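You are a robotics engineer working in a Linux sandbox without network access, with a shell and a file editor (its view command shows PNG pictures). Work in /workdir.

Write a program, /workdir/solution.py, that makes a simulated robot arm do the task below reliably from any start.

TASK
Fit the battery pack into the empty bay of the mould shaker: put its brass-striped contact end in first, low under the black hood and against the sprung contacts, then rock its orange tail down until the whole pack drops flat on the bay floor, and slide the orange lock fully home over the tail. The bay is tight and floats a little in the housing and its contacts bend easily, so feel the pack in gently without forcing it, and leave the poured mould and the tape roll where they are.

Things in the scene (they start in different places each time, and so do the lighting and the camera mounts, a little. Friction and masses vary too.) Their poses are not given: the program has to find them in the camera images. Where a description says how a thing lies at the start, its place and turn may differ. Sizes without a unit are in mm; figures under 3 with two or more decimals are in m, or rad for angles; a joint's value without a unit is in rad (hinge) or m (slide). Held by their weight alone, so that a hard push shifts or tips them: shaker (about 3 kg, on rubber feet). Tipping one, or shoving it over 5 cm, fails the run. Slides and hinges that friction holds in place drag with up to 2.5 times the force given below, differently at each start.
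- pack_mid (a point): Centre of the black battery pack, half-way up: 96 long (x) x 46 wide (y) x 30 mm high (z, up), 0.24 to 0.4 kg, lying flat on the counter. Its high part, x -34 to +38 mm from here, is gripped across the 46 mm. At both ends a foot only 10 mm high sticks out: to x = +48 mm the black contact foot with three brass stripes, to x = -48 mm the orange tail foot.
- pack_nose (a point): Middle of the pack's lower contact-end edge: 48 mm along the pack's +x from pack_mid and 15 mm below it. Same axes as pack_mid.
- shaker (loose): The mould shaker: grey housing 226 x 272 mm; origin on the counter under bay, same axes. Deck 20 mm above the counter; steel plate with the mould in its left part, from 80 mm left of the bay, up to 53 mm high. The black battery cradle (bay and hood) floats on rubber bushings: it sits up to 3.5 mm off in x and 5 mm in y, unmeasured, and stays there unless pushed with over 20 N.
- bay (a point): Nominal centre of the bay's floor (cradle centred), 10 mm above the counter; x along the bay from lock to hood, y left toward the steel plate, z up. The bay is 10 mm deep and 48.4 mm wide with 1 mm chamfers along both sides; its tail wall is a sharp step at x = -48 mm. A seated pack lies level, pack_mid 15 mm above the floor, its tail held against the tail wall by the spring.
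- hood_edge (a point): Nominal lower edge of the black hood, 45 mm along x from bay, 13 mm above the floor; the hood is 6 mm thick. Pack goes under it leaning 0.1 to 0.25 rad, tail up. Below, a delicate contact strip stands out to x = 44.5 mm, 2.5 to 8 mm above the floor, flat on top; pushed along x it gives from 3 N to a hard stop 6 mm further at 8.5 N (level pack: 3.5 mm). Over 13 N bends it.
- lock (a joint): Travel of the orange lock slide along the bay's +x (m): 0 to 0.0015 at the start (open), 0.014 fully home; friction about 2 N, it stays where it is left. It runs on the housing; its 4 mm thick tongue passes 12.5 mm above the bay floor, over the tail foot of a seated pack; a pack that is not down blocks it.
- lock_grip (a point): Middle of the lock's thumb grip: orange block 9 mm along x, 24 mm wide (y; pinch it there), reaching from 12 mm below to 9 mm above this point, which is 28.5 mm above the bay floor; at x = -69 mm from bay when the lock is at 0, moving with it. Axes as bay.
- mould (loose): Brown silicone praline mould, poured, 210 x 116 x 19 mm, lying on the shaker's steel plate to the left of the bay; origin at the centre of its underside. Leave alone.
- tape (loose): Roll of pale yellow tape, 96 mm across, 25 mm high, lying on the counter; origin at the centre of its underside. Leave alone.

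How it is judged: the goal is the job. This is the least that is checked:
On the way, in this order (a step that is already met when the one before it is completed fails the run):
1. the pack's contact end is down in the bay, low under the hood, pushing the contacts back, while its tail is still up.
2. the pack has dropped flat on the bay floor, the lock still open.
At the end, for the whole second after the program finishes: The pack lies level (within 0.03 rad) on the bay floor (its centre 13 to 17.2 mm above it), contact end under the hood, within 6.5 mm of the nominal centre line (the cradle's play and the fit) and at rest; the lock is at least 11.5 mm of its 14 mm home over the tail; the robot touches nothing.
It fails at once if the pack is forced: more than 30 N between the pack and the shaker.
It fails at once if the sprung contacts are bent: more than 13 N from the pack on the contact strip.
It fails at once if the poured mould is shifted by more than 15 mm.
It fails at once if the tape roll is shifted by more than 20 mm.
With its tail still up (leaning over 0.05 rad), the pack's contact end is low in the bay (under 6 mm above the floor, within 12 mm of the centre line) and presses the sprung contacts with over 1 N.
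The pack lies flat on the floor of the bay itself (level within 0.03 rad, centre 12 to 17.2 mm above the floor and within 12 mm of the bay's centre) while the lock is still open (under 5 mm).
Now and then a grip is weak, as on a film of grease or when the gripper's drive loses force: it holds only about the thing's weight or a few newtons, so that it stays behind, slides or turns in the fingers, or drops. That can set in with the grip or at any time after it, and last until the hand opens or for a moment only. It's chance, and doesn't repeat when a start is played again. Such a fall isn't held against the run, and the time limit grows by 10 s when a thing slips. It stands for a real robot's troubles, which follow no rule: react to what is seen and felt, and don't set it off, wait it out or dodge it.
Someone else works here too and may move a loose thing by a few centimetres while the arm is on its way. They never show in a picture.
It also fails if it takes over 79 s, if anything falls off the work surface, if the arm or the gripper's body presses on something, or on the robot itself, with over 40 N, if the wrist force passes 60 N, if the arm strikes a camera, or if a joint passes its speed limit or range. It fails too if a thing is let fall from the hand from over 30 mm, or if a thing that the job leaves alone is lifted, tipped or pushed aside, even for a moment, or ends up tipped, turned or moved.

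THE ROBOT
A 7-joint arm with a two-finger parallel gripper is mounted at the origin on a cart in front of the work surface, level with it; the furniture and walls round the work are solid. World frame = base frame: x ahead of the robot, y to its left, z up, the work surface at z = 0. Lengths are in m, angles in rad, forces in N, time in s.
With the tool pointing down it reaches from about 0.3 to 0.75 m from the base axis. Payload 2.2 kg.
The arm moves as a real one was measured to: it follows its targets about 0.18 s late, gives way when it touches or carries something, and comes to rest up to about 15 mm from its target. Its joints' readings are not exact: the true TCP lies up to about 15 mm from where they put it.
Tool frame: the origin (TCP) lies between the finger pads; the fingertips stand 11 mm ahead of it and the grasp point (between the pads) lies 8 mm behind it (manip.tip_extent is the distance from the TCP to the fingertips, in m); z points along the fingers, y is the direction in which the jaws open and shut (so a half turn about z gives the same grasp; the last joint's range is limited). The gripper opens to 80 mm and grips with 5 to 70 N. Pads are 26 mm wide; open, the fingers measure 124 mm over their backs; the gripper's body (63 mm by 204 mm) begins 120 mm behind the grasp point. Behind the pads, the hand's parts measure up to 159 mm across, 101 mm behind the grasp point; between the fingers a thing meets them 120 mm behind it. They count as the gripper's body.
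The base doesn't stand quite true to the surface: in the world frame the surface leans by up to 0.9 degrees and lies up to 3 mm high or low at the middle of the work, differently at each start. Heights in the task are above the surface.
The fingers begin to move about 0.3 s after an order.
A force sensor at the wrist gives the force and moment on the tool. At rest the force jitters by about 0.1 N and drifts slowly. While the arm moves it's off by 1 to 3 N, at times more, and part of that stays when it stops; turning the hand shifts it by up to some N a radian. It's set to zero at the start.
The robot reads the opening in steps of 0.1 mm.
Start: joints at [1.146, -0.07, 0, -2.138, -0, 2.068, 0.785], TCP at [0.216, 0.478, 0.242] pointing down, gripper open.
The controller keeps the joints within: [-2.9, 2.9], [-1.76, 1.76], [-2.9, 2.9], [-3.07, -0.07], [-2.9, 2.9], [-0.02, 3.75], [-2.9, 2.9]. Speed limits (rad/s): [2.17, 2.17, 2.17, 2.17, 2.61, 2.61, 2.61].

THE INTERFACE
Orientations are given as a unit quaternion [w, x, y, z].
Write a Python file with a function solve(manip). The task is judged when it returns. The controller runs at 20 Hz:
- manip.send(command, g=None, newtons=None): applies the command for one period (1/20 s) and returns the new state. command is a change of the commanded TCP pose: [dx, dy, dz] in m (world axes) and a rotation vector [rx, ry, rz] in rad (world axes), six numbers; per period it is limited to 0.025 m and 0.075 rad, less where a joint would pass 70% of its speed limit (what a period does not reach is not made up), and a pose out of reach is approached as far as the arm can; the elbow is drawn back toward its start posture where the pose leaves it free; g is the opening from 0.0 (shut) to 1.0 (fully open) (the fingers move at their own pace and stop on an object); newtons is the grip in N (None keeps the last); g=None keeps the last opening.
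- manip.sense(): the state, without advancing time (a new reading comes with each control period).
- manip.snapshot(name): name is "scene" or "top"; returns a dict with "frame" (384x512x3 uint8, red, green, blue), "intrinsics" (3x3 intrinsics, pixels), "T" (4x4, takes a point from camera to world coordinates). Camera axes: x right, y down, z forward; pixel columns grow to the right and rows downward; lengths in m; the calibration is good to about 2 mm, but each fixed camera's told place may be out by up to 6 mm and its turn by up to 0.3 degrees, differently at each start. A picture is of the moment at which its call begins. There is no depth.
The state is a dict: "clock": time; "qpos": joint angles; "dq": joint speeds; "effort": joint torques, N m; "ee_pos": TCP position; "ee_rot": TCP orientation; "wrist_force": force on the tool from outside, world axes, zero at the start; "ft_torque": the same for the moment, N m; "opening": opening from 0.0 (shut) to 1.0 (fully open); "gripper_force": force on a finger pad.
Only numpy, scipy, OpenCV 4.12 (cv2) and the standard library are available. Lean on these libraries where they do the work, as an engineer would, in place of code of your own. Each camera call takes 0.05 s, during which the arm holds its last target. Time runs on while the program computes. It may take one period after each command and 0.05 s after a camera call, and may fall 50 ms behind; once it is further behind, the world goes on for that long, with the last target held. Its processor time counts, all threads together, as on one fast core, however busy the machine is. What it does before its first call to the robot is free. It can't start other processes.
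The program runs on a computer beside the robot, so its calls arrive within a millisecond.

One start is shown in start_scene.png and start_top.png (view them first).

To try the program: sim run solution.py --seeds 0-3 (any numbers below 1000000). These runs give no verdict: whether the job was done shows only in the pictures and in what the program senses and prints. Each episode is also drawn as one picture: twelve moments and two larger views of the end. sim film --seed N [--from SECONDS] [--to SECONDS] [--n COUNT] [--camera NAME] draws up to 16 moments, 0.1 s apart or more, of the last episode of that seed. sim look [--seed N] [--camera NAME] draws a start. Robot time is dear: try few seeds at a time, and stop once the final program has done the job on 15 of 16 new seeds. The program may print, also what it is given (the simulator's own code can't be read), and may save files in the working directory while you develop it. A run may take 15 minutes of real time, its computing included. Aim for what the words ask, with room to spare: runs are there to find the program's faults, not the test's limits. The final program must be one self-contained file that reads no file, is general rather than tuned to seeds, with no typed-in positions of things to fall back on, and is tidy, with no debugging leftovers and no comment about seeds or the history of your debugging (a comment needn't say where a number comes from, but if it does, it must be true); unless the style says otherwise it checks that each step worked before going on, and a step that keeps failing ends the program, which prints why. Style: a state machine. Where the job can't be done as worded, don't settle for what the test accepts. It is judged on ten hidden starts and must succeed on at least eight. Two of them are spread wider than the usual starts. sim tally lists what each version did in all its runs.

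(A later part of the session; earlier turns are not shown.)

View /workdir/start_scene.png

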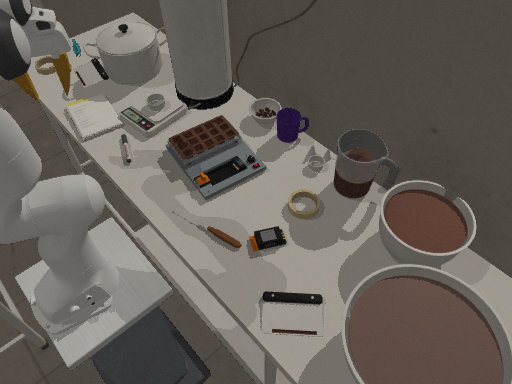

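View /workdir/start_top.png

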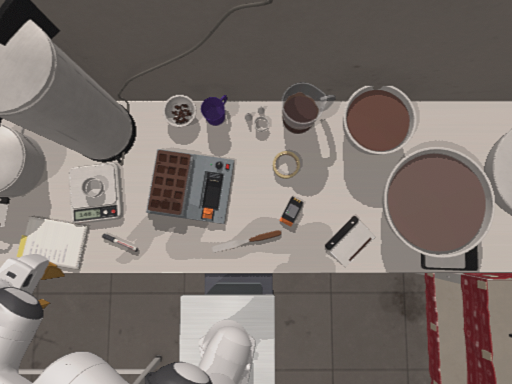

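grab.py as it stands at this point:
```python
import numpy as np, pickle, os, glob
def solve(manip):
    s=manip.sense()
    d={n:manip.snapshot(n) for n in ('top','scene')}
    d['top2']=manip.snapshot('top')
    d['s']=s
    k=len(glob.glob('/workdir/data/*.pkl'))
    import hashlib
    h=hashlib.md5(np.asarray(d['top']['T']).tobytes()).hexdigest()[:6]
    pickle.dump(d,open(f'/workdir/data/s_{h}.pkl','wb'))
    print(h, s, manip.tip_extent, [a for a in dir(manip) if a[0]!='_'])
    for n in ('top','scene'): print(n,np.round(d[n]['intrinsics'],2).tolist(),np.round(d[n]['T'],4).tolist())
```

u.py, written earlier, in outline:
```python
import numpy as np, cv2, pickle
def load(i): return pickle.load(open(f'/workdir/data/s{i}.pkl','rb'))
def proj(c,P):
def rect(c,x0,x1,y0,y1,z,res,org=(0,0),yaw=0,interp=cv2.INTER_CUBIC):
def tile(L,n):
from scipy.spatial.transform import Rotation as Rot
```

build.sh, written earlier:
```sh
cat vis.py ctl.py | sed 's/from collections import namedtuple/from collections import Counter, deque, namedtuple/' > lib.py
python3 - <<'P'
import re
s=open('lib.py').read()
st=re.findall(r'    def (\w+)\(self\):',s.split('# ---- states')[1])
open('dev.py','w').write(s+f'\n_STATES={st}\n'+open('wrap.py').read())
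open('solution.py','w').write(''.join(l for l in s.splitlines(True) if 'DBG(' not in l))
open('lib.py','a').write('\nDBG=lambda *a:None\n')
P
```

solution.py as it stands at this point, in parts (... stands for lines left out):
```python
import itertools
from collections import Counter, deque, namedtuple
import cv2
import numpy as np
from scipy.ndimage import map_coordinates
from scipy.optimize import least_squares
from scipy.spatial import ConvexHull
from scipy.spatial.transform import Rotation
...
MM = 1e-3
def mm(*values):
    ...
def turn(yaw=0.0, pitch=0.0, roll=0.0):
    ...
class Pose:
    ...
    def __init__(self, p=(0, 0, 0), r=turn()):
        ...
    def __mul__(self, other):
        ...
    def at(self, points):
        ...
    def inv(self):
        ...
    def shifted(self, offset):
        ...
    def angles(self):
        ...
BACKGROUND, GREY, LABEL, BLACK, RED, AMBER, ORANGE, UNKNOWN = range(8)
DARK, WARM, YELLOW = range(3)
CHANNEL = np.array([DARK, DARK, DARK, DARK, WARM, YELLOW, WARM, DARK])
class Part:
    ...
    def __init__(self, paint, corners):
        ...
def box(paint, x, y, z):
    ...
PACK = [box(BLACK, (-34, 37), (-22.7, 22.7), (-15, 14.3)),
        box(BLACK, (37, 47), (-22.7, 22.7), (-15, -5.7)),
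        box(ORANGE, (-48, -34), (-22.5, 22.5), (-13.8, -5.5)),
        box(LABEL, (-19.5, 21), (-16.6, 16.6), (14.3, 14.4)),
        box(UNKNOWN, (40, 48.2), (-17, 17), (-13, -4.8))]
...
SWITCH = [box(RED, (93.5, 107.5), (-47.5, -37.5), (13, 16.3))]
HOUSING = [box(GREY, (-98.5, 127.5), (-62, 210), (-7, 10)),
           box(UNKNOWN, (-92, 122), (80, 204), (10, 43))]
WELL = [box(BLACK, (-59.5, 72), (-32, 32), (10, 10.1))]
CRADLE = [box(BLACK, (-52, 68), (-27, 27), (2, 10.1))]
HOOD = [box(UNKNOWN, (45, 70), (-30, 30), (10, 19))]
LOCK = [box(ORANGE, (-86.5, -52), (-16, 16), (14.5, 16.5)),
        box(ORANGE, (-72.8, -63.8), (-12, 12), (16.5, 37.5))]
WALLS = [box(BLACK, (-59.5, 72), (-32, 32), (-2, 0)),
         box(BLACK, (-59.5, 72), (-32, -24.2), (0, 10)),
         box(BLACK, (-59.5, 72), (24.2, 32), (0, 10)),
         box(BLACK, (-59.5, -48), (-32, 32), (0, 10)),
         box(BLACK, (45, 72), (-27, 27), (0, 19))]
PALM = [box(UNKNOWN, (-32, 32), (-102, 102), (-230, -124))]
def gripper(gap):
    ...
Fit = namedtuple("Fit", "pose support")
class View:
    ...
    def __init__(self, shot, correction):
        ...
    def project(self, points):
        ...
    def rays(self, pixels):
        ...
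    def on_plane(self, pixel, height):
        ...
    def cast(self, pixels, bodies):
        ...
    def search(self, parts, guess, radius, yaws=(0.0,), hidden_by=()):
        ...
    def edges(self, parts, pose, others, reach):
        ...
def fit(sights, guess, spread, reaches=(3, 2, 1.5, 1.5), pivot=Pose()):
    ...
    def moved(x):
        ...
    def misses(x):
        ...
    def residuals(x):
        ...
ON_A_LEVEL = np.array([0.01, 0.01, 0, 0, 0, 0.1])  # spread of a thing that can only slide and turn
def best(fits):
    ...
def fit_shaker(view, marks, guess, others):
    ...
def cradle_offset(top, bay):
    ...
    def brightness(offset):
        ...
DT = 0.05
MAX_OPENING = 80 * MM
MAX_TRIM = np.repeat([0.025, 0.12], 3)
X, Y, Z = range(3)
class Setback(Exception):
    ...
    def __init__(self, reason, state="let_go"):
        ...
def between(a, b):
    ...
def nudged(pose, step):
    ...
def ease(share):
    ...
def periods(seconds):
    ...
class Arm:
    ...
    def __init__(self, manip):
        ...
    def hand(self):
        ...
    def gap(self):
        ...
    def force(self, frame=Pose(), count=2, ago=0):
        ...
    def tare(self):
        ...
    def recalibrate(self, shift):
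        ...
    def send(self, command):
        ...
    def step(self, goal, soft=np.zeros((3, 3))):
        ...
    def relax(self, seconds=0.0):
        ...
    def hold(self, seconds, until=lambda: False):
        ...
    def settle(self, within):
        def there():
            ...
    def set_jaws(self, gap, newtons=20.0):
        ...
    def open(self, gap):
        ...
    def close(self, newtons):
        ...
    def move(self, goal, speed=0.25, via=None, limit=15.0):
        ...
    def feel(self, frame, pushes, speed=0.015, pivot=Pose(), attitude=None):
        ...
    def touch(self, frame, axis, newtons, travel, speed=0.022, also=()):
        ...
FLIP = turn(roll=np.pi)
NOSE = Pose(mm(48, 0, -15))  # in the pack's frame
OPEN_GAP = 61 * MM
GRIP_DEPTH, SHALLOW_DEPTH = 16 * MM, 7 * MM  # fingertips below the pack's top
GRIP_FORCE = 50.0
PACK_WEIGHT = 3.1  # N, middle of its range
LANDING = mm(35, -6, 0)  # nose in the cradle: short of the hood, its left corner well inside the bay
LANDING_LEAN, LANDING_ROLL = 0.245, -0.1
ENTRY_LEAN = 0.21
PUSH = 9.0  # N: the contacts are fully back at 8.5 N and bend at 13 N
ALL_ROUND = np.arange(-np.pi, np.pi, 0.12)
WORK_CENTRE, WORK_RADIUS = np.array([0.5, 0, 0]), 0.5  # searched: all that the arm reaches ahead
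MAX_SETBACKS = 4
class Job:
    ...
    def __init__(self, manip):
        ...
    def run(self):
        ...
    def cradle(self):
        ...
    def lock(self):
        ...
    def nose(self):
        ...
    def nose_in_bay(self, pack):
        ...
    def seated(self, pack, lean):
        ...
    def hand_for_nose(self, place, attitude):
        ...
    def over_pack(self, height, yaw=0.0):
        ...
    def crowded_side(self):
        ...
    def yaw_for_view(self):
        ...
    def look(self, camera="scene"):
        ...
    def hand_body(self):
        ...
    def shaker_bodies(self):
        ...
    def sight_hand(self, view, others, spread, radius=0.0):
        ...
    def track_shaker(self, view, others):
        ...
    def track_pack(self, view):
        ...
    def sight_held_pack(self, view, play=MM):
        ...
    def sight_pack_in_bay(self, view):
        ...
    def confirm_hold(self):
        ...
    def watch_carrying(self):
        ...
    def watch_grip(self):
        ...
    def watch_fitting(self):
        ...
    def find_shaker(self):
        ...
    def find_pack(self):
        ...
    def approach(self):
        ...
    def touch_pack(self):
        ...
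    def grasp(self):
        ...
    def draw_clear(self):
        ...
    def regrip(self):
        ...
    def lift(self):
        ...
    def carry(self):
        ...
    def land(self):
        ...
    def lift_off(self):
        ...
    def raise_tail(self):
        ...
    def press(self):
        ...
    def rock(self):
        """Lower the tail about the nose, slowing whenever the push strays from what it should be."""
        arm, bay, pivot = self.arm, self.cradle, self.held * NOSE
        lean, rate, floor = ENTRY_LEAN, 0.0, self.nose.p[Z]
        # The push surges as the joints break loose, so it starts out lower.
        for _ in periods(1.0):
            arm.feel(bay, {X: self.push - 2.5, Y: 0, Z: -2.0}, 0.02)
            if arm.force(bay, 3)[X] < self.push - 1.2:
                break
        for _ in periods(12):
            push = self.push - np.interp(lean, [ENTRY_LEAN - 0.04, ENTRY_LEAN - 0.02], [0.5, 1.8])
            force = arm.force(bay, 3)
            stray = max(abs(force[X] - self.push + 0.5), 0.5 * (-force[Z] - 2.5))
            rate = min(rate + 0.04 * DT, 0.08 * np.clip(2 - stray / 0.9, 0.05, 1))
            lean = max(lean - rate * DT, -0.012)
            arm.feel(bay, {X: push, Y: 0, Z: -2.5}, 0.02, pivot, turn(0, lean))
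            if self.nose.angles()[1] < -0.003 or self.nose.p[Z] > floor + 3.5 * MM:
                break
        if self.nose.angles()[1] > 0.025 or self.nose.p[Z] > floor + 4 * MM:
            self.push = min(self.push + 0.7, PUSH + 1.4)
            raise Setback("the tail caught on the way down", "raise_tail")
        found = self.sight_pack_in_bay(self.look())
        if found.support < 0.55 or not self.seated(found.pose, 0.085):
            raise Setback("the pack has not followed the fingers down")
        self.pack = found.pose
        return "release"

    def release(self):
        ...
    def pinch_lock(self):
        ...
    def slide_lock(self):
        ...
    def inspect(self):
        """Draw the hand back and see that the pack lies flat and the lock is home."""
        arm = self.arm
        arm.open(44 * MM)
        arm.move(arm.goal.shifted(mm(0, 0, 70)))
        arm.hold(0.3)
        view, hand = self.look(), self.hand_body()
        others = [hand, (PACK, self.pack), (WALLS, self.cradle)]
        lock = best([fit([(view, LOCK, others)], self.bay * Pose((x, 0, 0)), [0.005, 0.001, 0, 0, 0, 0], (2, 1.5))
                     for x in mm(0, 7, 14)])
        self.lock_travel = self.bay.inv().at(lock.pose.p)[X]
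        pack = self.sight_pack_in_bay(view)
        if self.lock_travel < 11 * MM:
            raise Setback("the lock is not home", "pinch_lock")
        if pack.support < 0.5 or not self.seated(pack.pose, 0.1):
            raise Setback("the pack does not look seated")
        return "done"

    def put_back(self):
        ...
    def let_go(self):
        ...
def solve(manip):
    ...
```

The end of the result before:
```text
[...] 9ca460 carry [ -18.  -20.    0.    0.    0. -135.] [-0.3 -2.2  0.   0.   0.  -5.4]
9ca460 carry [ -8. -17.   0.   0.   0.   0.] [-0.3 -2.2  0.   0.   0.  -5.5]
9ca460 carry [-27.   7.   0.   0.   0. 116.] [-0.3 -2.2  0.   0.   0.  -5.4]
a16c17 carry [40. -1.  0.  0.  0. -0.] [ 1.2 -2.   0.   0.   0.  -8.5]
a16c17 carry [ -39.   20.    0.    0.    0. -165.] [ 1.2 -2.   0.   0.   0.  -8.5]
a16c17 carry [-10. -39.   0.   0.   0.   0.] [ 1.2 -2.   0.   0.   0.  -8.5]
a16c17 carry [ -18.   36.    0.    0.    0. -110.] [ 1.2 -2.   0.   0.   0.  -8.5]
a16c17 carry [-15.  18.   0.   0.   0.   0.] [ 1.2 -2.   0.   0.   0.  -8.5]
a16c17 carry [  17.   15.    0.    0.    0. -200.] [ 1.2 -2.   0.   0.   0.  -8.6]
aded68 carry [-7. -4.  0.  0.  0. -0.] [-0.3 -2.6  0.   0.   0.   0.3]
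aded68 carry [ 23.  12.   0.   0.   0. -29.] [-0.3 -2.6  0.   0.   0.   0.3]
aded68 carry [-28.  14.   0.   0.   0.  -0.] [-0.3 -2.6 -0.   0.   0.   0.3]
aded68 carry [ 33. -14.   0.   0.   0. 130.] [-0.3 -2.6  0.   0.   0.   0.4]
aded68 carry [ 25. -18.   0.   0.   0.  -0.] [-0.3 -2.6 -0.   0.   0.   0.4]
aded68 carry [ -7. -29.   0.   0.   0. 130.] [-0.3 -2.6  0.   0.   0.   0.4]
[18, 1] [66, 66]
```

```bash
cd /workdir; python3 - <<'E'
s=open('ctl.py').read()
s=s.replace('''> floor + 4 * MM:
            self.push''','''> floor + 3.5 * MM:
            self.confirm_hold()
            self.push''')
s=s.replace("self.nose.p[Z] > floor + 3.5 * MM:\n                break","self.nose.p[Z] > floor + 4 * MM:\n                break")
s=s.replace("self.seated(found.pose, 0.085)","self.seated(found.pose, 0.1)")
s=s.replace('''not self.seated(pack.pose, 0.1):
            raise Setback("the pack does not look seated")''','''not self.seated(pack.pose, 0.13):
            raise Setback("the pack is not seen under the lock", "inspect")''')
open('ctl.py','w').write(s)
s=open('vis.py').read()
s='''"""Fit the battery pack into the mould shaker's bay and slide the lock home.

Shaker, pack and fingers are located by fitting simple shape models to image
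edges. The fit itself is done by feel: the nose is dipped into the bay and slid
to its side wall, pressed against the contacts with a set force, and the tail
is rocked down about it. `Job` is the state machine.
"""
'''+s
open('vis.py','w').write(s)
E
echo '{}' > fault.json; sh build.sh; rm -f data/s_*; sim run grab.py --seeds 100-123 >/dev/null; cat > t16.py <<'E'
exec(open('t8.py').read().split('for i in')[0]);np.set_printoptions(suppress=True)
import glob,pickle
from u import rect,tile
L=[]
for f in sorted(glob.glob('data/s_*')):
    d=pickle.load(open(f,'rb'));j=Job(M(d));j.find_shaker();j.find_pack();print(j.crowded_side())
    im=rect(d['top'],.28,.72,-.45,.35,.02,.0018)
    for P,c in((j.cradle,(0,255,0)),(j.pack,(0,0,255))):
        q=P.at(mm([48,23,0],[48,-23,0],[-48,-23,0],[-48,23,0],[48,23,0],[70,0,0]));cv2.polylines(im,[np.c_[(.35-q[:,1])/.0018,(.72-q[:,0])/.0018].astype(np.int32)],False,c)
    L.append(im)
cv2.imwrite('z.png',tile(L,4))
E
python3 t16.py; sed -n '/^def best/,$p' solution.py
```

View /workdir/z.png

```text
bay [498.4 -12.6  10. ] -0.1 -0.005 0.972 0.907 | found [ 408.9 -162.8   16.4] [141.1   0.    0. ] 0.994 [ -27.4 -142.    -8.6] | 0
bay [488.3  62.2  10. ] -0.127 0.004 0.951 0.942 | found [ 648.3 -194.5   13.4] [513.5   0.    0. ] 0.981 [ 229.7 -209.9  -11.6] | 0
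bay [555.6 -37.5  10. ] -0.046 0.003 0.903 0.833 | found [ 503.3 -235.1   15.2] [405.3   0.    0. ] 1.0 [   0.  -181.9   -9.8] | 0
bay [548.4 -62.7  10. ] 0.15 0.001 0.965 0.94 | found [ 386.6 -287.5   14.3] [-23.7   0.    0. ] 1.0 [-146.2 -207.6  -10.7] | 0
bay [491.1 -77.7  10. ] -0.045 -0.004 0.889 0.769 | found [ 562.8 -338.9   15.5] [-256.6    0.     0. ] 0.987 [ 130.3 -263.8   -9.5] | 0
bay [545.2  91.2  10. ] -0.159 -0.002 0.861 0.883 | found [ 582.3 -287.2   14.2] [-529.7    0.     0. ] 0.955 [ 141.3 -383.1  -10.8] | 0
bay [520.7 -24.6  10. ] 0.052 -0.002 0.945 0.905 | found [ 617.9 -177.4   18.9] [555.2   0.    0. ] 0.978 [ 131.2 -132.4   -6.1] | 0
bay [533.6 -65.2  10. ] 0.091 -0.002 0.958 0.955 | found [ 403.1 -303.3   15.6] [-933.4    0.     0. ] 0.994 [-126.6 -264.3   -9.4] | 0
bay [496.7 -10.4  10. ] 0.1 0.004 0.861 0.945 | found [ 605.9 -210.9   16.7] [-503.6    0.     0. ] 0.985 [ 128.2 -241.8   -8.3] | 0
bay [ 486.6 -111.2   10. ] 0.07 0.004 0.944 0.98 | found [ 622.5 -253.    14. ] [-33.1   0.    0. ] 0.994 [ 173.4 -160.2  -11. ] | 0
bay [516.6 -63.7  10. ] -0.098 0.001 0.982 0.932 | found [ 447.3 -201.7   16.5] [237.8   0.    0. ] 0.997 [ -10.2 -129.5   -8.5] | 0
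bay [540.3  46.   10. ] 0.036 -0.005 0.958 0.881 | found [ 614.8 -231.6   14. ] [343.8   0.    0. ] 0.997 [ 110.1 -260.6  -11. ] | 0
bay [528.8   8.2  10. ] -0.05 0.001 0.986 0.975 | found [ 552.4 -189.3   18.7] [246.9   0.    0. ] 0.984 [  79.4 -182.6   -6.3] | 0
bay [531.   46.1  10. ] 0.069 -0.005 0.919 0.803 | found [ 608.  -213.3   16.7] [479.8   0.    0. ] 0.987 [ 102.9 -240.    -8.3] | 0
bay [527.4  21.4  10. ] -0.171 0.002 0.875 0.794 | found [ 430.7 -235.7   19.1] [507.5   0.    0. ] 0.985 [ -14.2 -242.    -5.9] | 0
bay [510.2  50.2  10. ] -0.131 -0.001 1.0 0.903 | found [ 545.4 -257.9   14.9] [-154.    0.    0.] 1.0 [ 123.  -301.5  -10.1] | 0
bay [513.2 102.2  10. ] 0.015 0.003 0.91 0.912 | found [ 389.4 -225.9   14. ] [219.3   0.    0. ] 0.938 [ -81.6 -319.   -11. ] | 0
bay [494.7 100.   10. ] -0.057 0.002 0.722 0.706 | found [ 384.5 -396.7   11.5] [-650.8    0.     0. ] 0.964 [ -42.  -530.8  -13.5] | 0
bay [583.2 -11.5  10. ] 0.056 0.004 0.965 0.965 | found [ 542.  -239.5   13.6] [416.6   0.    0. ] 0.985 [  -8.9 -212.1  -11.4] | 0
bay [539.6  38.   10. ] 0.0 0.001 0.833 0.822 | found [ 600.2 -227.9   14.7] [-222.6    0.     0. ] 0.991 [ 107.3 -277.8  -10.3] | 0
bay [499.2 -66.9  10. ] 0.012 -0.002 0.779 0.815 | found [ 548.5 -220.2   16.2] [-215.    0.    0.] 0.994 [  94.4 -162.9   -8.8] | 0
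bay [488.5 -29.2  10. ] 0.133 0.001 0.993 0.905 | found [ 543.2 -267.7   17.1] [-607.1    0.     0. ] 0.979 [  58.1 -277.    -7.9] | 0
bay [558.7  40.4  10. ] 0.184 -0.005 0.993 0.849 | found [ 337.  -387.6   12.2] [-782.6    0.     0. ] 0.991 [-269.1 -415.1  -12.8] | 0
bay [ 535.3 -136.7   10. ] -0.11 0.0 0.674 0.823 | found [ 348.3 -244.9   15.7] [-316.    0.    0.] 0.997 [-127.  -137.9   -9.3] | 0
def best(fits):
    return max(fits, key=lambda found: found.support)


def fit_shaker(view, marks, guess, others):
    """Heading from all edges, place from `marks` alone: shadows blur the housing's outline."""
    whole = fit([(view, marks + HOUSING, others)], guess, ON_A_LEVEL)
    place = fit([(view, marks, [*others, (HOUSING, whole.pose)])], whole.pose, mm(3, 3, 0, 0, 0, 0), (1.5, 1.5))
    return Fit(place.pose, whole.support)


def cradle_offset(top, bay):
    """Sideways offset of the floating cradle: the darkest band of its width across the well."""
    def brightness(offset):
        band = np.stack(np.meshgrid(np.linspace(-45, 35, 40), np.linspace(-26.5, 26.5, 54), [10]), -1) * MM
        u, v = top.project(bay.at(band.reshape(-1, 3) + [0, offset, 0])).T
        return map_coordinates(top.light, [v, u], order=1).mean()

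    return min(np.linspace(-5, 5, 41) * MM, key=brightness)


# ---------------------------------------------------------------- arm

DT = 0.05
MAX_OPENING = 80 * MM
MAX_TRIM = np.repeat([0.025, 0.12], 3)
X, Y, Z = range(3)


class Setback(Exception):
    """A step did not work; names the state that recovers from it."""

    def __init__(self, reason, state="let_go"):
        super().__init__(reason)
        self.state = state


def between(a, b):
    """Shift and rotation vector from pose a to pose b, in world axes."""
    return np.append(b.p - a.p, (b.r * a.r.inv()).as_rotvec())


def nudged(pose, step):
    return Pose(pose.p + step[:3], Rotation.from_rotvec(step[3:]) * pose.r)


def ease(share):
    share = np.clip(share, 0, 1)
    return share * share * (3 - 2 * share)


def periods(seconds):
    return range(round(seconds / DT))


class Arm:
    """Position and force control on top of the soft, sticky arm.

    Poses are in the cameras' frame: `offset` is what has to be added to the
    TCP position that the robot reports. `trim` is what the command needs on
    top of the goal to overcome friction and load.
    """

    def __init__(self, manip):
        self.manip = manip
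        self.state = manip.sense()
        self.offset, self.zero = np.zeros(3), np.zeros(3)
        self.command = self.goal = self.expected = self.hand
        self.trim, self.error = np.zeros(6), np.zeros(6)
        self.forces = deque([np.zeros(3)] * 8, maxlen=8)
        self.jaws = (1.0, 20.0)
        self.watch = None  # check to run after every period

    @property
    def hand(self):
        return Pose(self.state["ee_pos"] + self.offset,
                    Rotation.from_quat(np.roll(self.state["ee_rot"], -1)))

    @property
    def gap(self):
        return self.state["opening"] * MAX_OPENING

    def force(self, frame=Pose(), count=2, ago=0):
        """Mean force that the hand puts on its surroundings, along the frame's axes."""
        readings = np.array(self.forces)[::-1][ago:ago + count]
        return frame.r.inv().apply(self.zero - readings.mean(0))

    def tare(self):
        self.zero = np.array(self.forces)[-5:].mean(0)

    def recalibrate(self, shift):
        """The hand has turned out to be `shift` away from where it was taken to be."""
        self.offset = self.offset + shift
        self.command, self.goal, self.expected = (
            pose.shifted(shift) for pose in (self.command, self.goal, self.expected))

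    def send(self, command):
        delta = between(self.command, command)
        delta /= max(1, np.linalg.norm(delta[:3]) / 0.025, np.linalg.norm(delta[3:]) / 0.075)
        self.command = nudged(self.command, delta)
        self.state = self.manip.send(delta, *self.jaws)
        self.forces.append(np.array(self.state["wrist_force"]))
        if self.watch:
            self.watch()

    def step(self, goal, soft=np.zeros((3, 3))):
        """One period toward `goal`; `soft` projects onto directions left to force control."""
        self.expected = nudged(self.expected, 0.27 * between(self.expected, self.goal))
        lag = np.linalg.norm(between(self.expected, self.goal)[:3])
        error = between(self.hand, self.expected)
        change = 0.45 * (error - self.error) + 0.17 * error / (1 + (lag / 0.01) ** 2)
        change[:3] -= soft @ change[:3]
        self.goal, self.error = goal, error
        self.trim = np.clip(self.trim + change, -MAX_TRIM, MAX_TRIM)
        self.send(nudged(goal, self.trim))

    def relax(self, seconds=0.0):
        """Stay where the hand is and let any push die away."""
        hand = self.hand
        push, fading = between(hand, self.command), periods(seconds)
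        self.goal = self.expected = hand
        self.trim, self.error = np.zeros(6), np.zeros(6)
        for k in fading:
            self.send(nudged(hand, push * (1 - (k + 1) / len(fading))))

    def hold(self, seconds, until=lambda: False):
        for _ in periods(seconds):
            if until():
                break
            self.step(self.goal)

    def settle(self, within):
        def there():
            miss = between(self.hand, self.goal)
            return np.linalg.norm(miss[:3]) < within and np.linalg.norm(miss[3:]) < 10 * within

        self.hold(0.2)
        self.hold(1.2, there)

    def set_jaws(self, gap, newtons=20.0):
        self.jaws = (gap / MAX_OPENING, newtons)

    def open(self, gap):
        self.set_jaws(gap)
        self.hold(1.5, lambda: self.gap > gap - 3 * MM)

    def close(self, newtons):
        self.set_jaws(0, newtons)
        self.hold(1.2, lambda: self.state["gripper_force"] > 0.8 * newtons)
        self.hold(0.2)

    def move(self, goal, speed=0.25, via=None, limit=15.0):
        """Smooth move, bent toward `via`; stops if the force changes by `limit`."""
        start, whole = self.goal, between(self.goal, goal)
        bend = np.zeros(3) if via is None else 2 * via - start.p - goal.p
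        length = np.linalg.norm(whole[:3]) + 0.3 * np.linalg.norm(bend)
        steps = periods(max(length / speed, np.linalg.norm(whole[3:]) / 0.6, 4 * np.sqrt(length), 0.2))
        before = self.force(count=3)
        for k in steps:
            s = ease((k + 1) / len(steps))
            self.step(nudged(start, s * whole).shifted(s * (1 - s) * bend))
            if np.linalg.norm(self.force(count=3) - before) > limit:
                raise Setback("the hand ran into something")

    def feel(self, frame, pushes, speed=0.015, pivot=Pose(), attitude=None):
        """One period of pushing with {axis: newtons} along the frame's axes, holding the other axes.

        With an attitude, the hand also turns about `pivot` (a pose in the tool
        frame) so that the pivot takes that attitude in the frame.
        """
        axes, force = frame.r.as_matrix(), self.force(frame)
        rise = force - self.force(frame, ago=1)
        goal = self.goal * pivot
        for axis, newtons in pushes.items():
            advance = np.clip(0.006 * (newtons - force[axis]), -speed, speed) * DT
            goal = goal.shifted(axes[:, axis] * (advance - 0.0005 * rise[axis]))
        if attitude is not None:
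            goal = Pose(goal.p, frame.r * attitude)
        soft = axes[:, list(pushes)]
        self.step(goal * pivot.inv(), soft @ soft.T)

    def touch(self, frame, axis, newtons, travel, speed=0.022, also=()):
        """Advance along an axis until stopped with `newtons`; False if nothing is met within `travel`."""
        sign = np.sign(newtons)
        direction, start = sign * frame.r.as_matrix()[:, axis], self.hand.p
        gone = [0.0] * 3
        for _ in periods(travel / speed + 3):
            self.feel(frame, {axis: newtons + 1.5 * sign, **dict(also)}, speed)
            gone.append((self.hand.p - start) @ direction)
            if self.force(frame, 3)[axis] / newtons > 1 and gone[-1] - gone[-4] < 1.5 * speed * DT:
                return True
            if gone[-1] > travel:
                break
        return False


# ---------------------------------------------------------------- the job

FLIP = turn(roll=np.pi)
NOSE = Pose(mm(48, 0, -15))  # in the pack's frame
OPEN_GAP = 61 * MM
GRIP_DEPTH, SHALLOW_DEPTH = 16 * MM, 7 * MM  # fingertips below the pack's top
GRIP_FORCE = 50.0
PACK_WEIGHT = 3.1  # N, middle of its range
LANDING = mm(35, -6, 0)  # nose in the cradle: short of the hood, its left corner well inside the bay
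LANDING_LEAN, LANDING_ROLL = 0.245, -0.1
ENTRY_LEAN = 0.21
PUSH = 9.0  # N: the contacts are fully back at 8.5 N and bend at 13 N
ALL_ROUND = np.arange(-np.pi, np.pi, 0.12)
WORK_CENTRE, WORK_RADIUS = np.array([0.5, 0, 0]), 0.5  # searched: all that the arm reaches ahead
MAX_SETBACKS = 4


class Job:
    """State machine: each state is a method that returns the name of the next, or raises Setback."""

    def __init__(self, manip):
        self.manip, self.arm = manip, Arm(manip)
        self.tips = Pose((0, 0, manip.tip_extent), FLIP)  # in the tool frame, z up
        self.home = self.arm.hand
        self.scene_correction, self.eye = np.zeros(3), None
        self.bay = self.cradle_y = None
        self.pack = None  # where it last lay
        self.held = None  # the pack in the tool frame
        self.lock_travel = 0.0
        self.push = PUSH
        self.setbacks = Counter()

    def run(self):
        state = "find_shaker"
        while state != "done":
            try:
                state = getattr(self, state)()
            except Setback as setback:
                print(f"{self.arm.state['clock']:.1f} s, {state}: {setback}")
                self.setbacks[state] += 1
                if self.setbacks[state] >= MAX_SETBACKS:
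                    print(f"Giving up: step '{state}' keeps failing.")
                    self.arm.watch = None
                    self.arm.relax(0.4)
                    return
                state = setback.state
        print(f"Pack seated and locked after {self.arm.state['clock']:.1f} s.")

    # ---- where things are

    @property
    def cradle(self):
        return self.bay * Pose((0, self.cradle_y, 0))

    @property
    def lock(self):
        return self.bay * Pose((self.lock_travel, 0, 0))

    @property
    def nose(self):
        """The held pack's nose in the cradle's frame."""
        return self.cradle.inv() * self.arm.hand * self.held * NOSE

    def nose_in_bay(self, pack):
        nose = self.cradle.inv() * pack * NOSE
        yaw, _, roll = nose.angles()
        return bool(np.all(np.abs(nose.p - mm(40, 0, 0)) < mm(16, 5, 5)) and abs(yaw) < 0.08 and abs(roll) < 0.12)

    def seated(self, pack, lean):
        return self.nose_in_bay(pack) and abs((self.bay.inv() * pack).angles()[1]) < lean

    def hand_for_nose(self, place, attitude):
        return self.cradle * Pose(place, attitude) * (self.held * NOSE).inv()

    def over_pack(self, height, yaw=0.0):
        """Hand pose with the fingertips `height` above the middle of the pack's top."""
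        return self.pack * Pose((2 * MM, 0, 15 * MM + height), turn(yaw)) * self.tips.inv()

    def crowded_side(self):
        """Side of the lying pack (+1 left, -1 right, 0 neither) where a finger would land on the deck."""
        for side in (1, -1):
            corners = self.bay.inv().at(self.pack.at(mm([-14, 38 * side, -1], [18, 38 * side, -1])))
            if np.all((corners > mm(-100, -64, -50)) & (corners < mm(129, 212, 9.5)), axis=1).any():
                return side
        return 0

    def yaw_for_view(self):
        """Least turn from the pack's heading at which the palm does not hide the fingertips."""
        away = -self.pack.inv().at(self.eye)
        heading = np.arctan2(away[Y], away[X])
        return np.clip(0, heading - 0.55, heading + 0.55)

    # ---- looking

    def look(self, camera="scene"):
        return View(self.manip.snapshot(camera), self.scene_correction * (camera == "scene"))

    def hand_body(self):
        return gripper(self.arm.gap), self.arm.hand

    def shaker_bodies(self):
< truncated lines 322-384 >
...):
        """Make sure by sight that the pack has not shifted in the fingers."""
        found = self.sight_held_pack(self.look(), play=3 * MM)
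        slip = between(self.arm.hand * self.held, found.pose)
        if found.support < 0.55 or np.linalg.norm(slip[:3]) > 7 * MM or np.linalg.norm(slip[3:]) > 0.07:
            raise Setback("the pack has shifted in the fingers")

    # ---- checks that run every period while the pack is held

    def watch_carrying(self):
        if self.arm.gap < 38 * MM:
            raise Setback("the pack slipped out of the fingers")

    def watch_grip(self):
        self.watch_carrying()
        if self.arm.state["gripper_force"] < 0.5 * GRIP_FORCE:
            raise Setback("the grip has gone weak")

    def watch_fitting(self):
        self.watch_grip()
        if self.nose.p[X] > 60 * MM or self.nose.p[Z] < -8 * MM:
            raise Setback("the fingers are sliding over the pack")

    # ---- states

    def find_shaker(self):
        """Locate the shaker in both cameras and make them agree on it."""
        top, scene = self.look("top"), self.look()
        guess = top.search(CRADLE + LOCK + SWITCH, Pose(WORK_CENTRE + mm(0, 0, 10)), WORK_RADIUS, ALL_ROUND)
        guess = fit([(top, CRADLE + LOCK + SWITCH + HOUSING, [])], guess, ON_A_LEVEL).pose
        above = fit_shaker(top, LOCK + SWITCH, guess, [(CRADLE, guess)])
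        guess = scene.search(WELL + LOCK + SWITCH, above.pose, 0.03)
        aside = fit_shaker(scene, WELL + HOOD + LOCK + SWITCH, guess, [])
        if min(above.support, aside.support) < 0.45:
            raise Setback("the shaker was not found", "find_shaker")
        self.scene_correction = above.pose.p - aside.pose.p
        self.bay = nudged(above.pose, between(above.pose, aside.pose) * [0, 0, 0, 0, 0, 0.5])
        self.cradle_y = cradle_offset(top, self.bay)
        return "find_pack"

    def find_pack(self):
        """Locate the pack in both cameras: flat on the counter or, after a slip, any way on the shaker."""
        top, scene = self.look("top"), self.look()
        self.track_shaker(scene, [])
        guess = top.search(PACK, Pose(WORK_CENTRE + mm(0, 0, 15)), WORK_RADIUS, ALL_ROUND,
                           [(LOCK, self.lock), (SWITCH, self.bay)])
        sights = [(view, PACK, self.shaker_bodies()) for view in (top, scene)]
        guess = fit(sights[:1], guess, ON_A_LEVEL).pose
        found = fit(sights, guess, [0.01, 0.01, 0.005, 0, 0, 0.1])
        if found.support < 0.85 or found.pose.p[Z] > 22 * MM:
            guesses = [Pose(top.on_plane(top.project(guess.p), height), guess.r * turn(pitch=pitch))
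                       for height, pitch in ((0.022, 0), (0.033, 0), (0.033, 0.2), (0.045, 0), (0.045, 0.2))]
            found = best([found] + [fit(sights, guess, [0.01, 0.01, 0.01, 0.2, 0.2, 0.1], (3, 3, 2, 1.5, 1.5))
                                    for guess in guesses])
        if found.support < 0.55:
            raise Setback("the pack was not found the right way up", "find_pack")
        self.pack, self.eye = found.pose, scene.origin
        return "approach"

    def approach(self):
        """Hover over the pack with shut fingers and see where fingers and pack are now."""
        arm = self.arm
        arm.set_jaws(0)
        for _ in range(3):
            goal = self.over_pack(40 * MM, self.yaw_for_view())
            arm.move(goal, 0.32, via=np.append(goal.p[:2], max(arm.hand.p[Z], goal.p[Z])))
            arm.hold(0.35)
            view = self.look()
            if not self.sight_hand(view, [], mm(6, 6, 6), radius=0.035):
                raise Setback("the fingers are not to be seen")
            if self.track_pack(view) < 8 * MM:
                return "touch_pack"
        raise Setback("the pack does not stay put")

    def touch_pack(self):
        """Touch the pack's top, which settles the hand's true height; press it home if it is in the bay."""
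        arm, seated = self.arm, self.seated(self.pack, 0.07)
        arm.move(self.over_pack(28 * MM, self.yaw_for_view()), limit=8)
        arm.hold(0.2)
        arm.tare()
        if not arm.touch(self.pack, Z, -8.0 if seated else -2.8, 50 * MM, 0.025):
            raise Setback("no pack under the fingers")
        height = (self.pack.inv() * arm.hand * self.tips).p[Z] - 15 * MM
        arm.recalibrate(self.pack.r.apply([0, 0, -height]))
        view = self.look()
        self.sight_hand(view, [(PACK, self.pack)], mm(6, 6, 0))
        arm.relax()
        arm.move(arm.goal.shifted(self.pack.r.apply(mm(0, 0, 6))))
        if self.track_pack(view) > 8 * MM:
            raise Setback("the pack has moved", "approach")
        if seated:
            return "pinch_lock"
        arm.set_jaws(OPEN_GAP)
        arm.move(self.over_pack(6 * MM))
        return "grasp"

    def grasp(self):
        arm, crowded = self.arm, self.crowded_side()
        arm.open(OPEN_GAP)
        arm.move(self.over_pack(-(SHALLOW_DEPTH if crowded else GRIP_DEPTH)), 0.015 if crowded else 0.025, limit=8)
        arm.settle(1.2 * MM)
        arm.tare()
        arm.close(GRIP_FORCE)
        if not 36 * MM < arm.gap < 49 * MM:
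            raise Setback("the fingers did not close on the pack")
        if arm.state["gripper_force"] < 0.5 * GRIP_FORCE:
            raise Setback("the grip is weak", "regrip")
        if crowded:
            return "draw_clear"
        # The pads centre the pack and square it up, but leave its lean as it is.
        held = arm.hand.inv() * self.pack
        self.held = Pose(held.p * [1, 0, 1], FLIP * turn(pitch=(FLIP * held.r).as_euler("ZYX")[1]))
        arm.zero[Z] -= PACK_WEIGHT
        return "raise_tail" if self.nose_in_bay(self.pack) else "lift"

    def draw_clear(self):
        """Held by its top edge, draw the pack away from the shaker to make room for a full grip."""
        away = self.pack.r.apply(mm(0, -25 * self.crowded_side(), 0))
        self.arm.move(self.arm.goal.shifted(away + mm(0, 0, 2)), 0.04)
        self.arm.settle(2 * MM)
        self.pack = self.pack.shifted(away)
        return "regrip"

    def regrip(self):
        self.arm.open(OPEN_GAP)
        self.arm.relax()
        if self.track_pack(self.look()) > 5 * MM:
            self.arm.move(self.arm.goal.shifted(self.pack.r.apply(mm(0, 0, 25))))
            raise Setback("the pack is not between the fingers as it should be", "approach")
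        return "grasp"

    def lift(self):
        arm = self.arm
        arm.watch = self.watch_grip
        beyond_mould = self.bay.inv().at(self.pack.p)[Y] > 50 * MM
        arm.move(arm.goal.shifted(mm(0, 0, 80 if beyond_mould else 50)), limit=18)
        arm.watch = self.watch_carrying
        return "carry"

    def carry(self):
        """Bring the pack over the bay, leaning and rolled, and see how it lines up."""
        arm, attitude = self.arm, turn(0, LANDING_LEAN, LANDING_ROLL)
        misses = self.setbacks["land"]
        landing = LANDING + mm((0, -4, 4)[misses % 3], -2 * misses, 0)
        for _ in range(3):
            arm.move(self.hand_for_nose(landing + mm(0, 0, 48), attitude), 0.2)
            arm.hold(0.35)
            view = self.look()
            if not self.track_shaker(view, [self.hand_body(), (PACK, arm.hand * self.held)]):
                break
        else:
            raise Setback("the shaker does not stay put", "put_back")
        self.sight_hand(view, [(PACK, arm.hand * self.held)], mm(3, 3, 3))
        found = self.sight_held_pack(view)
        held = arm.hand.inv() * found.pose
        slip = between(self.held, held)
        if found.support < 0.6 or np.linalg.norm(slip[:3]) > 9 * MM or np.linalg.norm(slip[3:]) > 0.25:
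            raise Setback("the pack has shifted in the fingers", "put_back")
        self.held = held if np.linalg.norm(slip[3:]) > 0.045 else Pose(held.p, self.held.r)
        arm.move(self.hand_for_nose(landing + mm(0, 0, 25), attitude), limit=10)
        arm.settle(2 * MM)
        arm.hold(0.2)
        arm.tare()
        return "land"

    def land(self):
        """Dip the nose's left corner into the bay, slide it to the left wall and let the nose drop in."""
        arm, bay, pivot = self.arm, self.cradle, self.held * NOSE
        if not arm.touch(bay, Z, -2.5, 35 * MM):
            raise Setback("nothing under the pack")
        arm.watch = self.watch_fitting
        first_height = self.nose.p[Z]
        at_wall = arm.touch(bay, Y, 3.2, 18 * MM, 0.012, also={Z: -3.0})
        if at_wall:
            for k in periods(1.0):
                arm.feel(bay, {Y: 1.0, Z: -3.0}, pivot=pivot,
                         attitude=turn(0, LANDING_LEAN, LANDING_ROLL * (1 - ease(k * DT / 0.75))))
        self.confirm_hold()
        height = self.nose.p[Z]
        if not at_wall or height > 7 * MM or (height > 4.5 * MM and first_height - height < 4 * MM):
            raise Setback("the nose did not drop into the bay", "lift_off")
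        arm.recalibrate(np.array([0, 0, -height]))
        return "press"

    def lift_off(self):
        arm = self.arm
        arm.watch = self.watch_carrying
        arm.relax(0.3)
        arm.move(arm.goal.shifted(self.bay.r.apply(mm(-2, 0, 25))))
        return "carry"

    def raise_tail(self):
        """With the nose already in the bay, lean the pack up again and ease off the contacts."""
        arm, bay, pivot = self.arm, self.cradle, self.held * NOSE
        arm.watch = self.watch_fitting
        start = self.nose.angles()
        for k in periods(2.5):
            attitude = start + ease(k * DT / 2.0) * (np.array([0, ENTRY_LEAN, 0]) - start)
            arm.feel(bay, {X: 2.0, Y: 0, Z: -2.0}, 0.02, pivot, turn(*attitude))
        self.confirm_hold()
        return "press"

    def press(self):
        """Slide the nose under the hood until the contacts are pushed right back."""
        arm, bay, pivot = self.arm, self.cradle, self.held * NOSE
        lean = (bay.inv() * arm.goal * pivot).angles()[1]
        for k in periods(8):
            attitude = turn(0, lean + (ENTRY_LEAN - lean) * ease(k * DT))
            arm.feel(bay, {X: self.push + 0.5, Y: 0, Z: -2.0}, 0.017, pivot, attitude)
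            if arm.force(bay, 4)[X] > self.push:
                break
        else:
            raise Setback("the contacts were not felt")
        self.confirm_hold()
        if self.nose.p[X] < 41 * MM:
            raise Setback("the nose is stuck short of the contacts", "lift_off")
        return "rock"

    def rock(self):
        """Lower the tail about the nose, slowing whenever the push strays from what it should be."""
        arm, bay, pivot = self.arm, self.cradle, self.held * NOSE
        lean, rate, floor = ENTRY_LEAN, 0.0, self.nose.p[Z]
        # The push surges as the joints break loose, so it starts out lower.
        for _ in periods(1.0):
            arm.feel(bay, {X: self.push - 2.5, Y: 0, Z: -2.0}, 0.02)
            if arm.force(bay, 3)[X] < self.push - 1.2:
                break
        for _ in periods(12):
            push = self.push - np.interp(lean, [ENTRY_LEAN - 0.04, ENTRY_LEAN - 0.02], [0.5, 1.8])
            force = arm.force(bay, 3)
            stray = max(abs(force[X] - self.push + 0.5), 0.5 * (-force[Z] - 2.5))
            rate = min(rate + 0.04 * DT, 0.08 * np.clip(2 - stray / 0.9, 0.05, 1))
            lean = max(lean - rate * DT, -0.012)
            arm.feel(bay, {X: push, Y: 0, Z: -2.5}, 0.02, pivot, turn(0, lean))
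            if self.nose.angles()[1] < -0.003 or self.nose.p[Z] > floor + 4 * MM:
                break
        if self.nose.angles()[1] > 0.025 or self.nose.p[Z] > floor + 3.5 * MM:
            self.confirm_hold()
            self.push = min(self.push + 0.7, PUSH + 1.4)
            raise Setback("the tail caught on the way down", "raise_tail")
        found = self.sight_pack_in_bay(self.look())
        if found.support < 0.55 or not self.seated(found.pose, 0.1):
            raise Setback("the pack has not followed the fingers down")
        self.pack = found.pose
        return "release"

    def release(self):
        arm = self.arm
        arm.watch = self.held = None
        arm.relax(0.9)
        arm.open(OPEN_GAP)
        arm.relax()
        self.sight_hand(self.look(), [(PACK, self.pack), *self.shaker_bodies()], mm(3, 3, 1))
        return "pinch_lock"

    def pinch_lock(self):
        arm = self.arm
        arm.open(OPEN_GAP)
        goal = self.lock * Pose(mm(-71, 0, 23)) * self.tips.inv()
        arm.move(goal, 0.1, via=np.append(goal.p[:2], max(arm.hand.p[Z], goal.p[Z] + 10 * MM)), limit=10)
        arm.set_jaws(36 * MM)
        arm.settle(1.5 * MM)
        arm.hold(1.0, lambda: arm.gap < 38 * MM)
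        arm.tare()
        arm.close(25)
        if not 14 * MM < arm.gap < 28 * MM:
            raise Setback("the fingers did not close on the lock's grip", "inspect")
        return "slide_lock"

    def slide_lock(self):
        arm, start = self.arm, self.arm.hand.p
        stopped = arm.touch(self.bay, X, 8.0, 18 * MM - self.lock_travel, 0.015, also={Y: 0, Z: 0})
        travel = self.lock_travel + self.bay.r.inv().apply(arm.hand.p - start)[X]
        arm.relax(0.4)
        if stopped and travel < 10 * MM:
            arm.touch(self.bay, X, -7.0, travel + 2 * MM, 0.015, also={Y: 0, Z: 0})
            self.lock_travel = 0.0
            raise Setback("the pack blocks the lock")
        return "inspect"

    def inspect(self):
        """Draw the hand back and see that the pack lies flat and the lock is home."""
        arm = self.arm
        arm.open(44 * MM)
        arm.move(arm.goal.shifted(mm(0, 0, 70)))
        arm.hold(0.3)
        view, hand = self.look(), self.hand_body()
        others = [hand, (PACK, self.pack), (WALLS, self.cradle)]
        lock = best([fit([(view, LOCK, others)], self.bay * Pose((x, 0, 0)), [0.005, 0.001, 0, 0, 0, 0], (2, 1.5))
                     for x in mm(0, 7, 14)])
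        self.lock_travel = self.bay.inv().at(lock.pose.p)[X]
        pack = self.sight_pack_in_bay(view)
        if self.lock_travel < 11 * MM:
            raise Setback("the lock is not home", "pinch_lock")
        if pack.support < 0.5 or not self.seated(pack.pose, 0.13):
            raise Setback("the pack is not seen under the lock", "inspect")
        return "done"

    def put_back(self):
        """Return the pack to above where it was picked up."""
        self.arm.move(self.over_pack(45 * MM), 0.2)
        return "let_go"

    def let_go(self):
        """Set down whatever is in the hand and clear the cameras' view for a fresh look."""
        arm = self.arm
        arm.watch = None
        arm.relax(0.4)
        if self.held is not None and arm.gap > 38 * MM:
            arm.touch(Pose(), Z, -2.5, 90 * MM, 0.03)
            arm.relax(0.2)
        self.held = None
        if arm.gap > 10 * MM:
            arm.open(OPEN_GAP)
        arm.move(arm.goal.shifted(arm.hand.r.apply(mm(0, 0, -50))))
        arm.move(self.home, 0.32, via=np.append(arm.hand.p[:2], self.home.p[Z]))
        return "find_pack"


def solve(manip):
    Job(manip).run()
```

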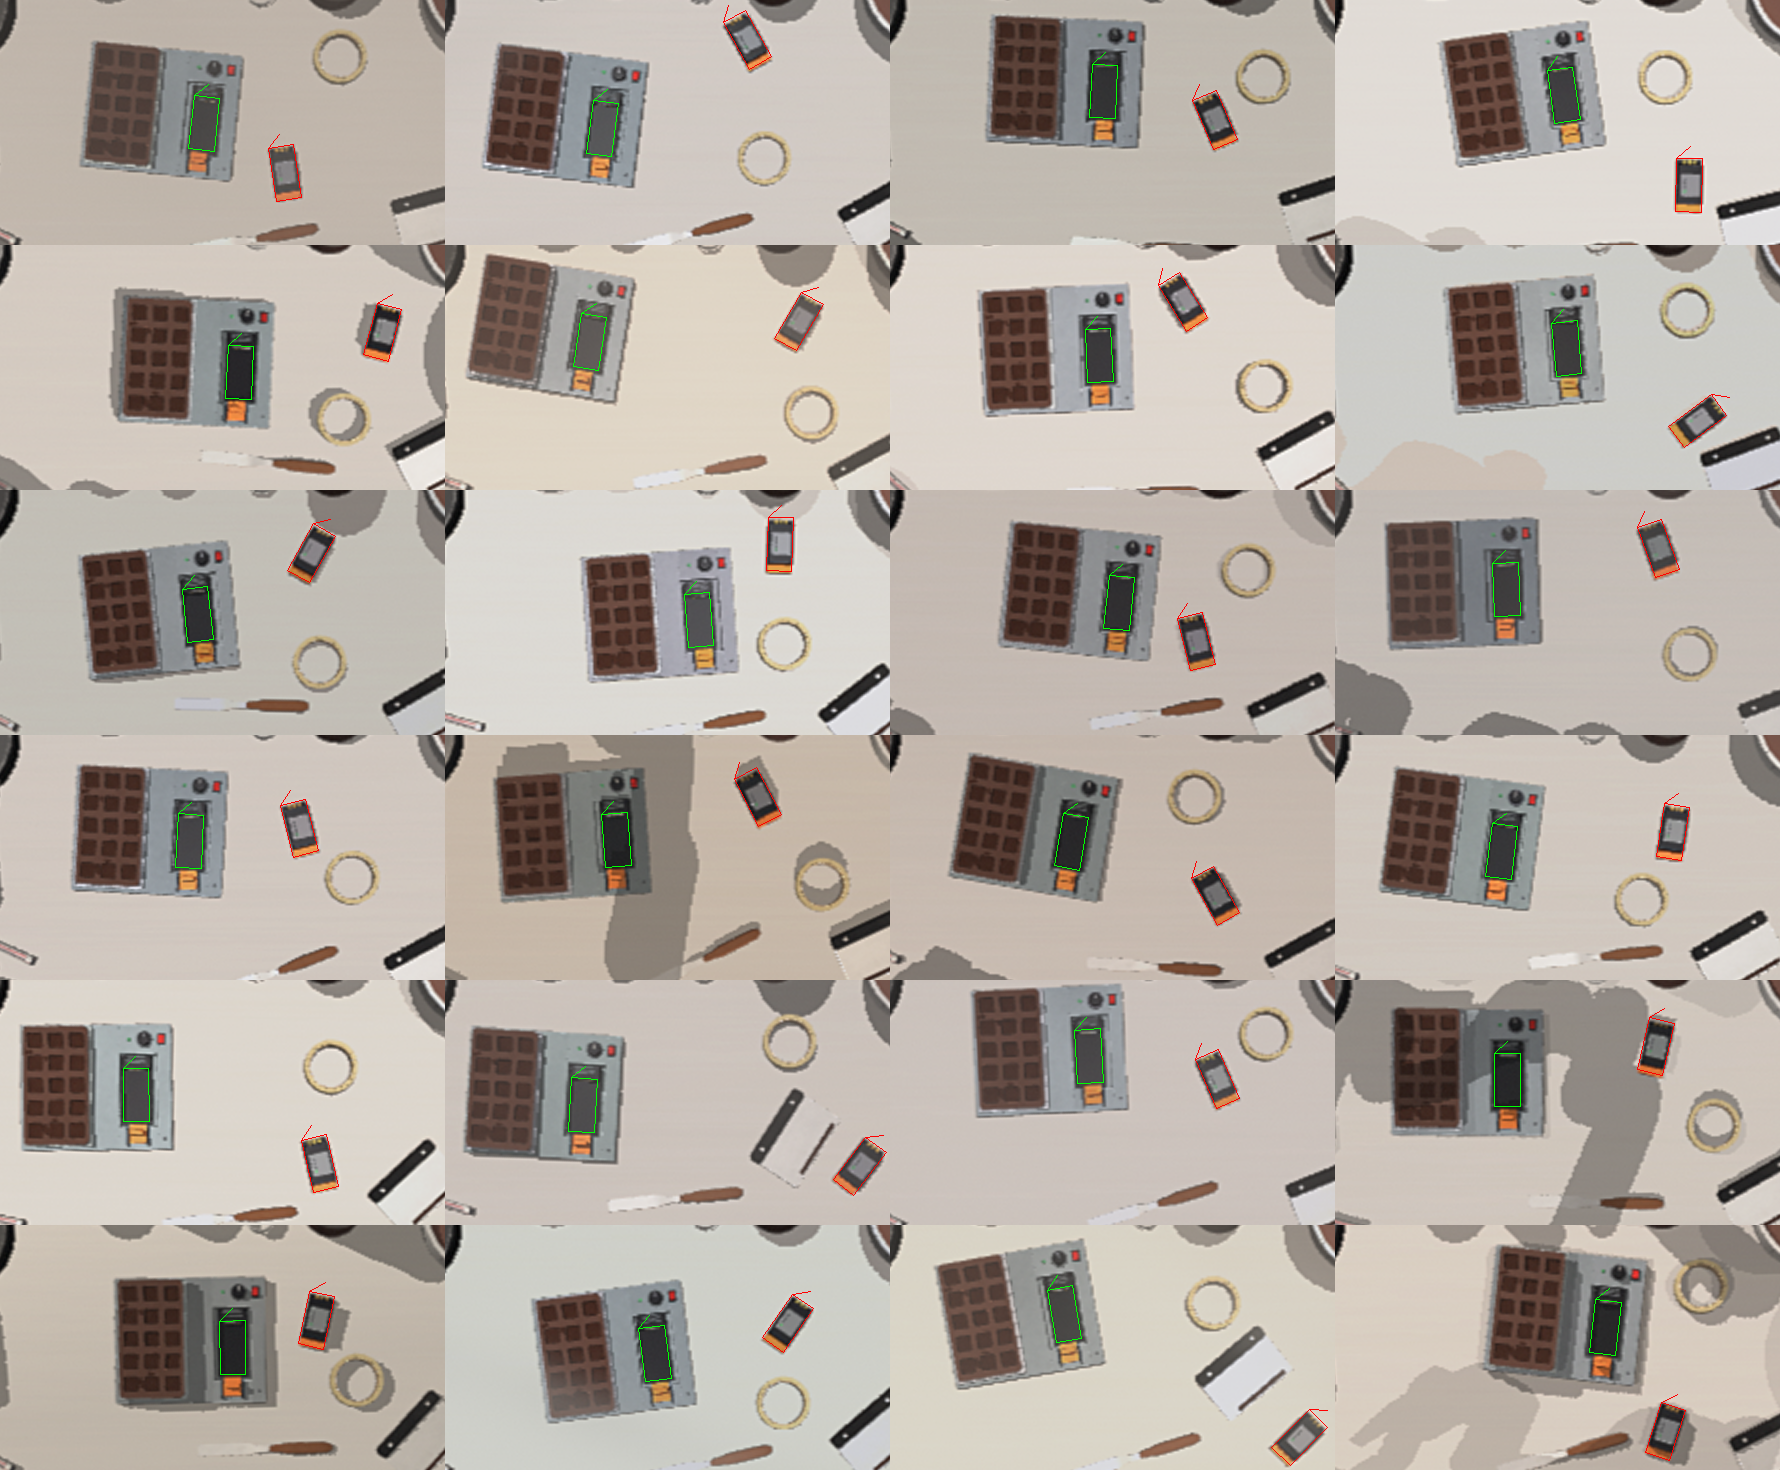

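```bash
cd /workdir; for i in $(seq 100 123); do sim look --seed $i --camera top >/dev/null; done; python3 - <<'E'
import cv2,glob,pickle,numpy as np
I={i:cv2.imread(f'pics/look_{i}.png')[...,::-1].astype(float) for i in range(100,124)}
for k,f in enumerate(sorted(glob.glob('data/s_*'))):
    if k in(1,7,17,19,22,23):
        a=pickle.load(open(f,'rb'))['top']['frame'];print(k,min(I,key=lambda i:abs(I[i]-a).mean()))
E
```

```text
[ WARN:0@0.009] global loadsave.cpp:275 findDecoder imread_('pics/look_100.png'): can't open/read file: check file path/integrity
Traceback (most recent call last):
  File "<stdin>", line 2, in <module>
TypeError: 'NoneType' object is not subscriptable
```

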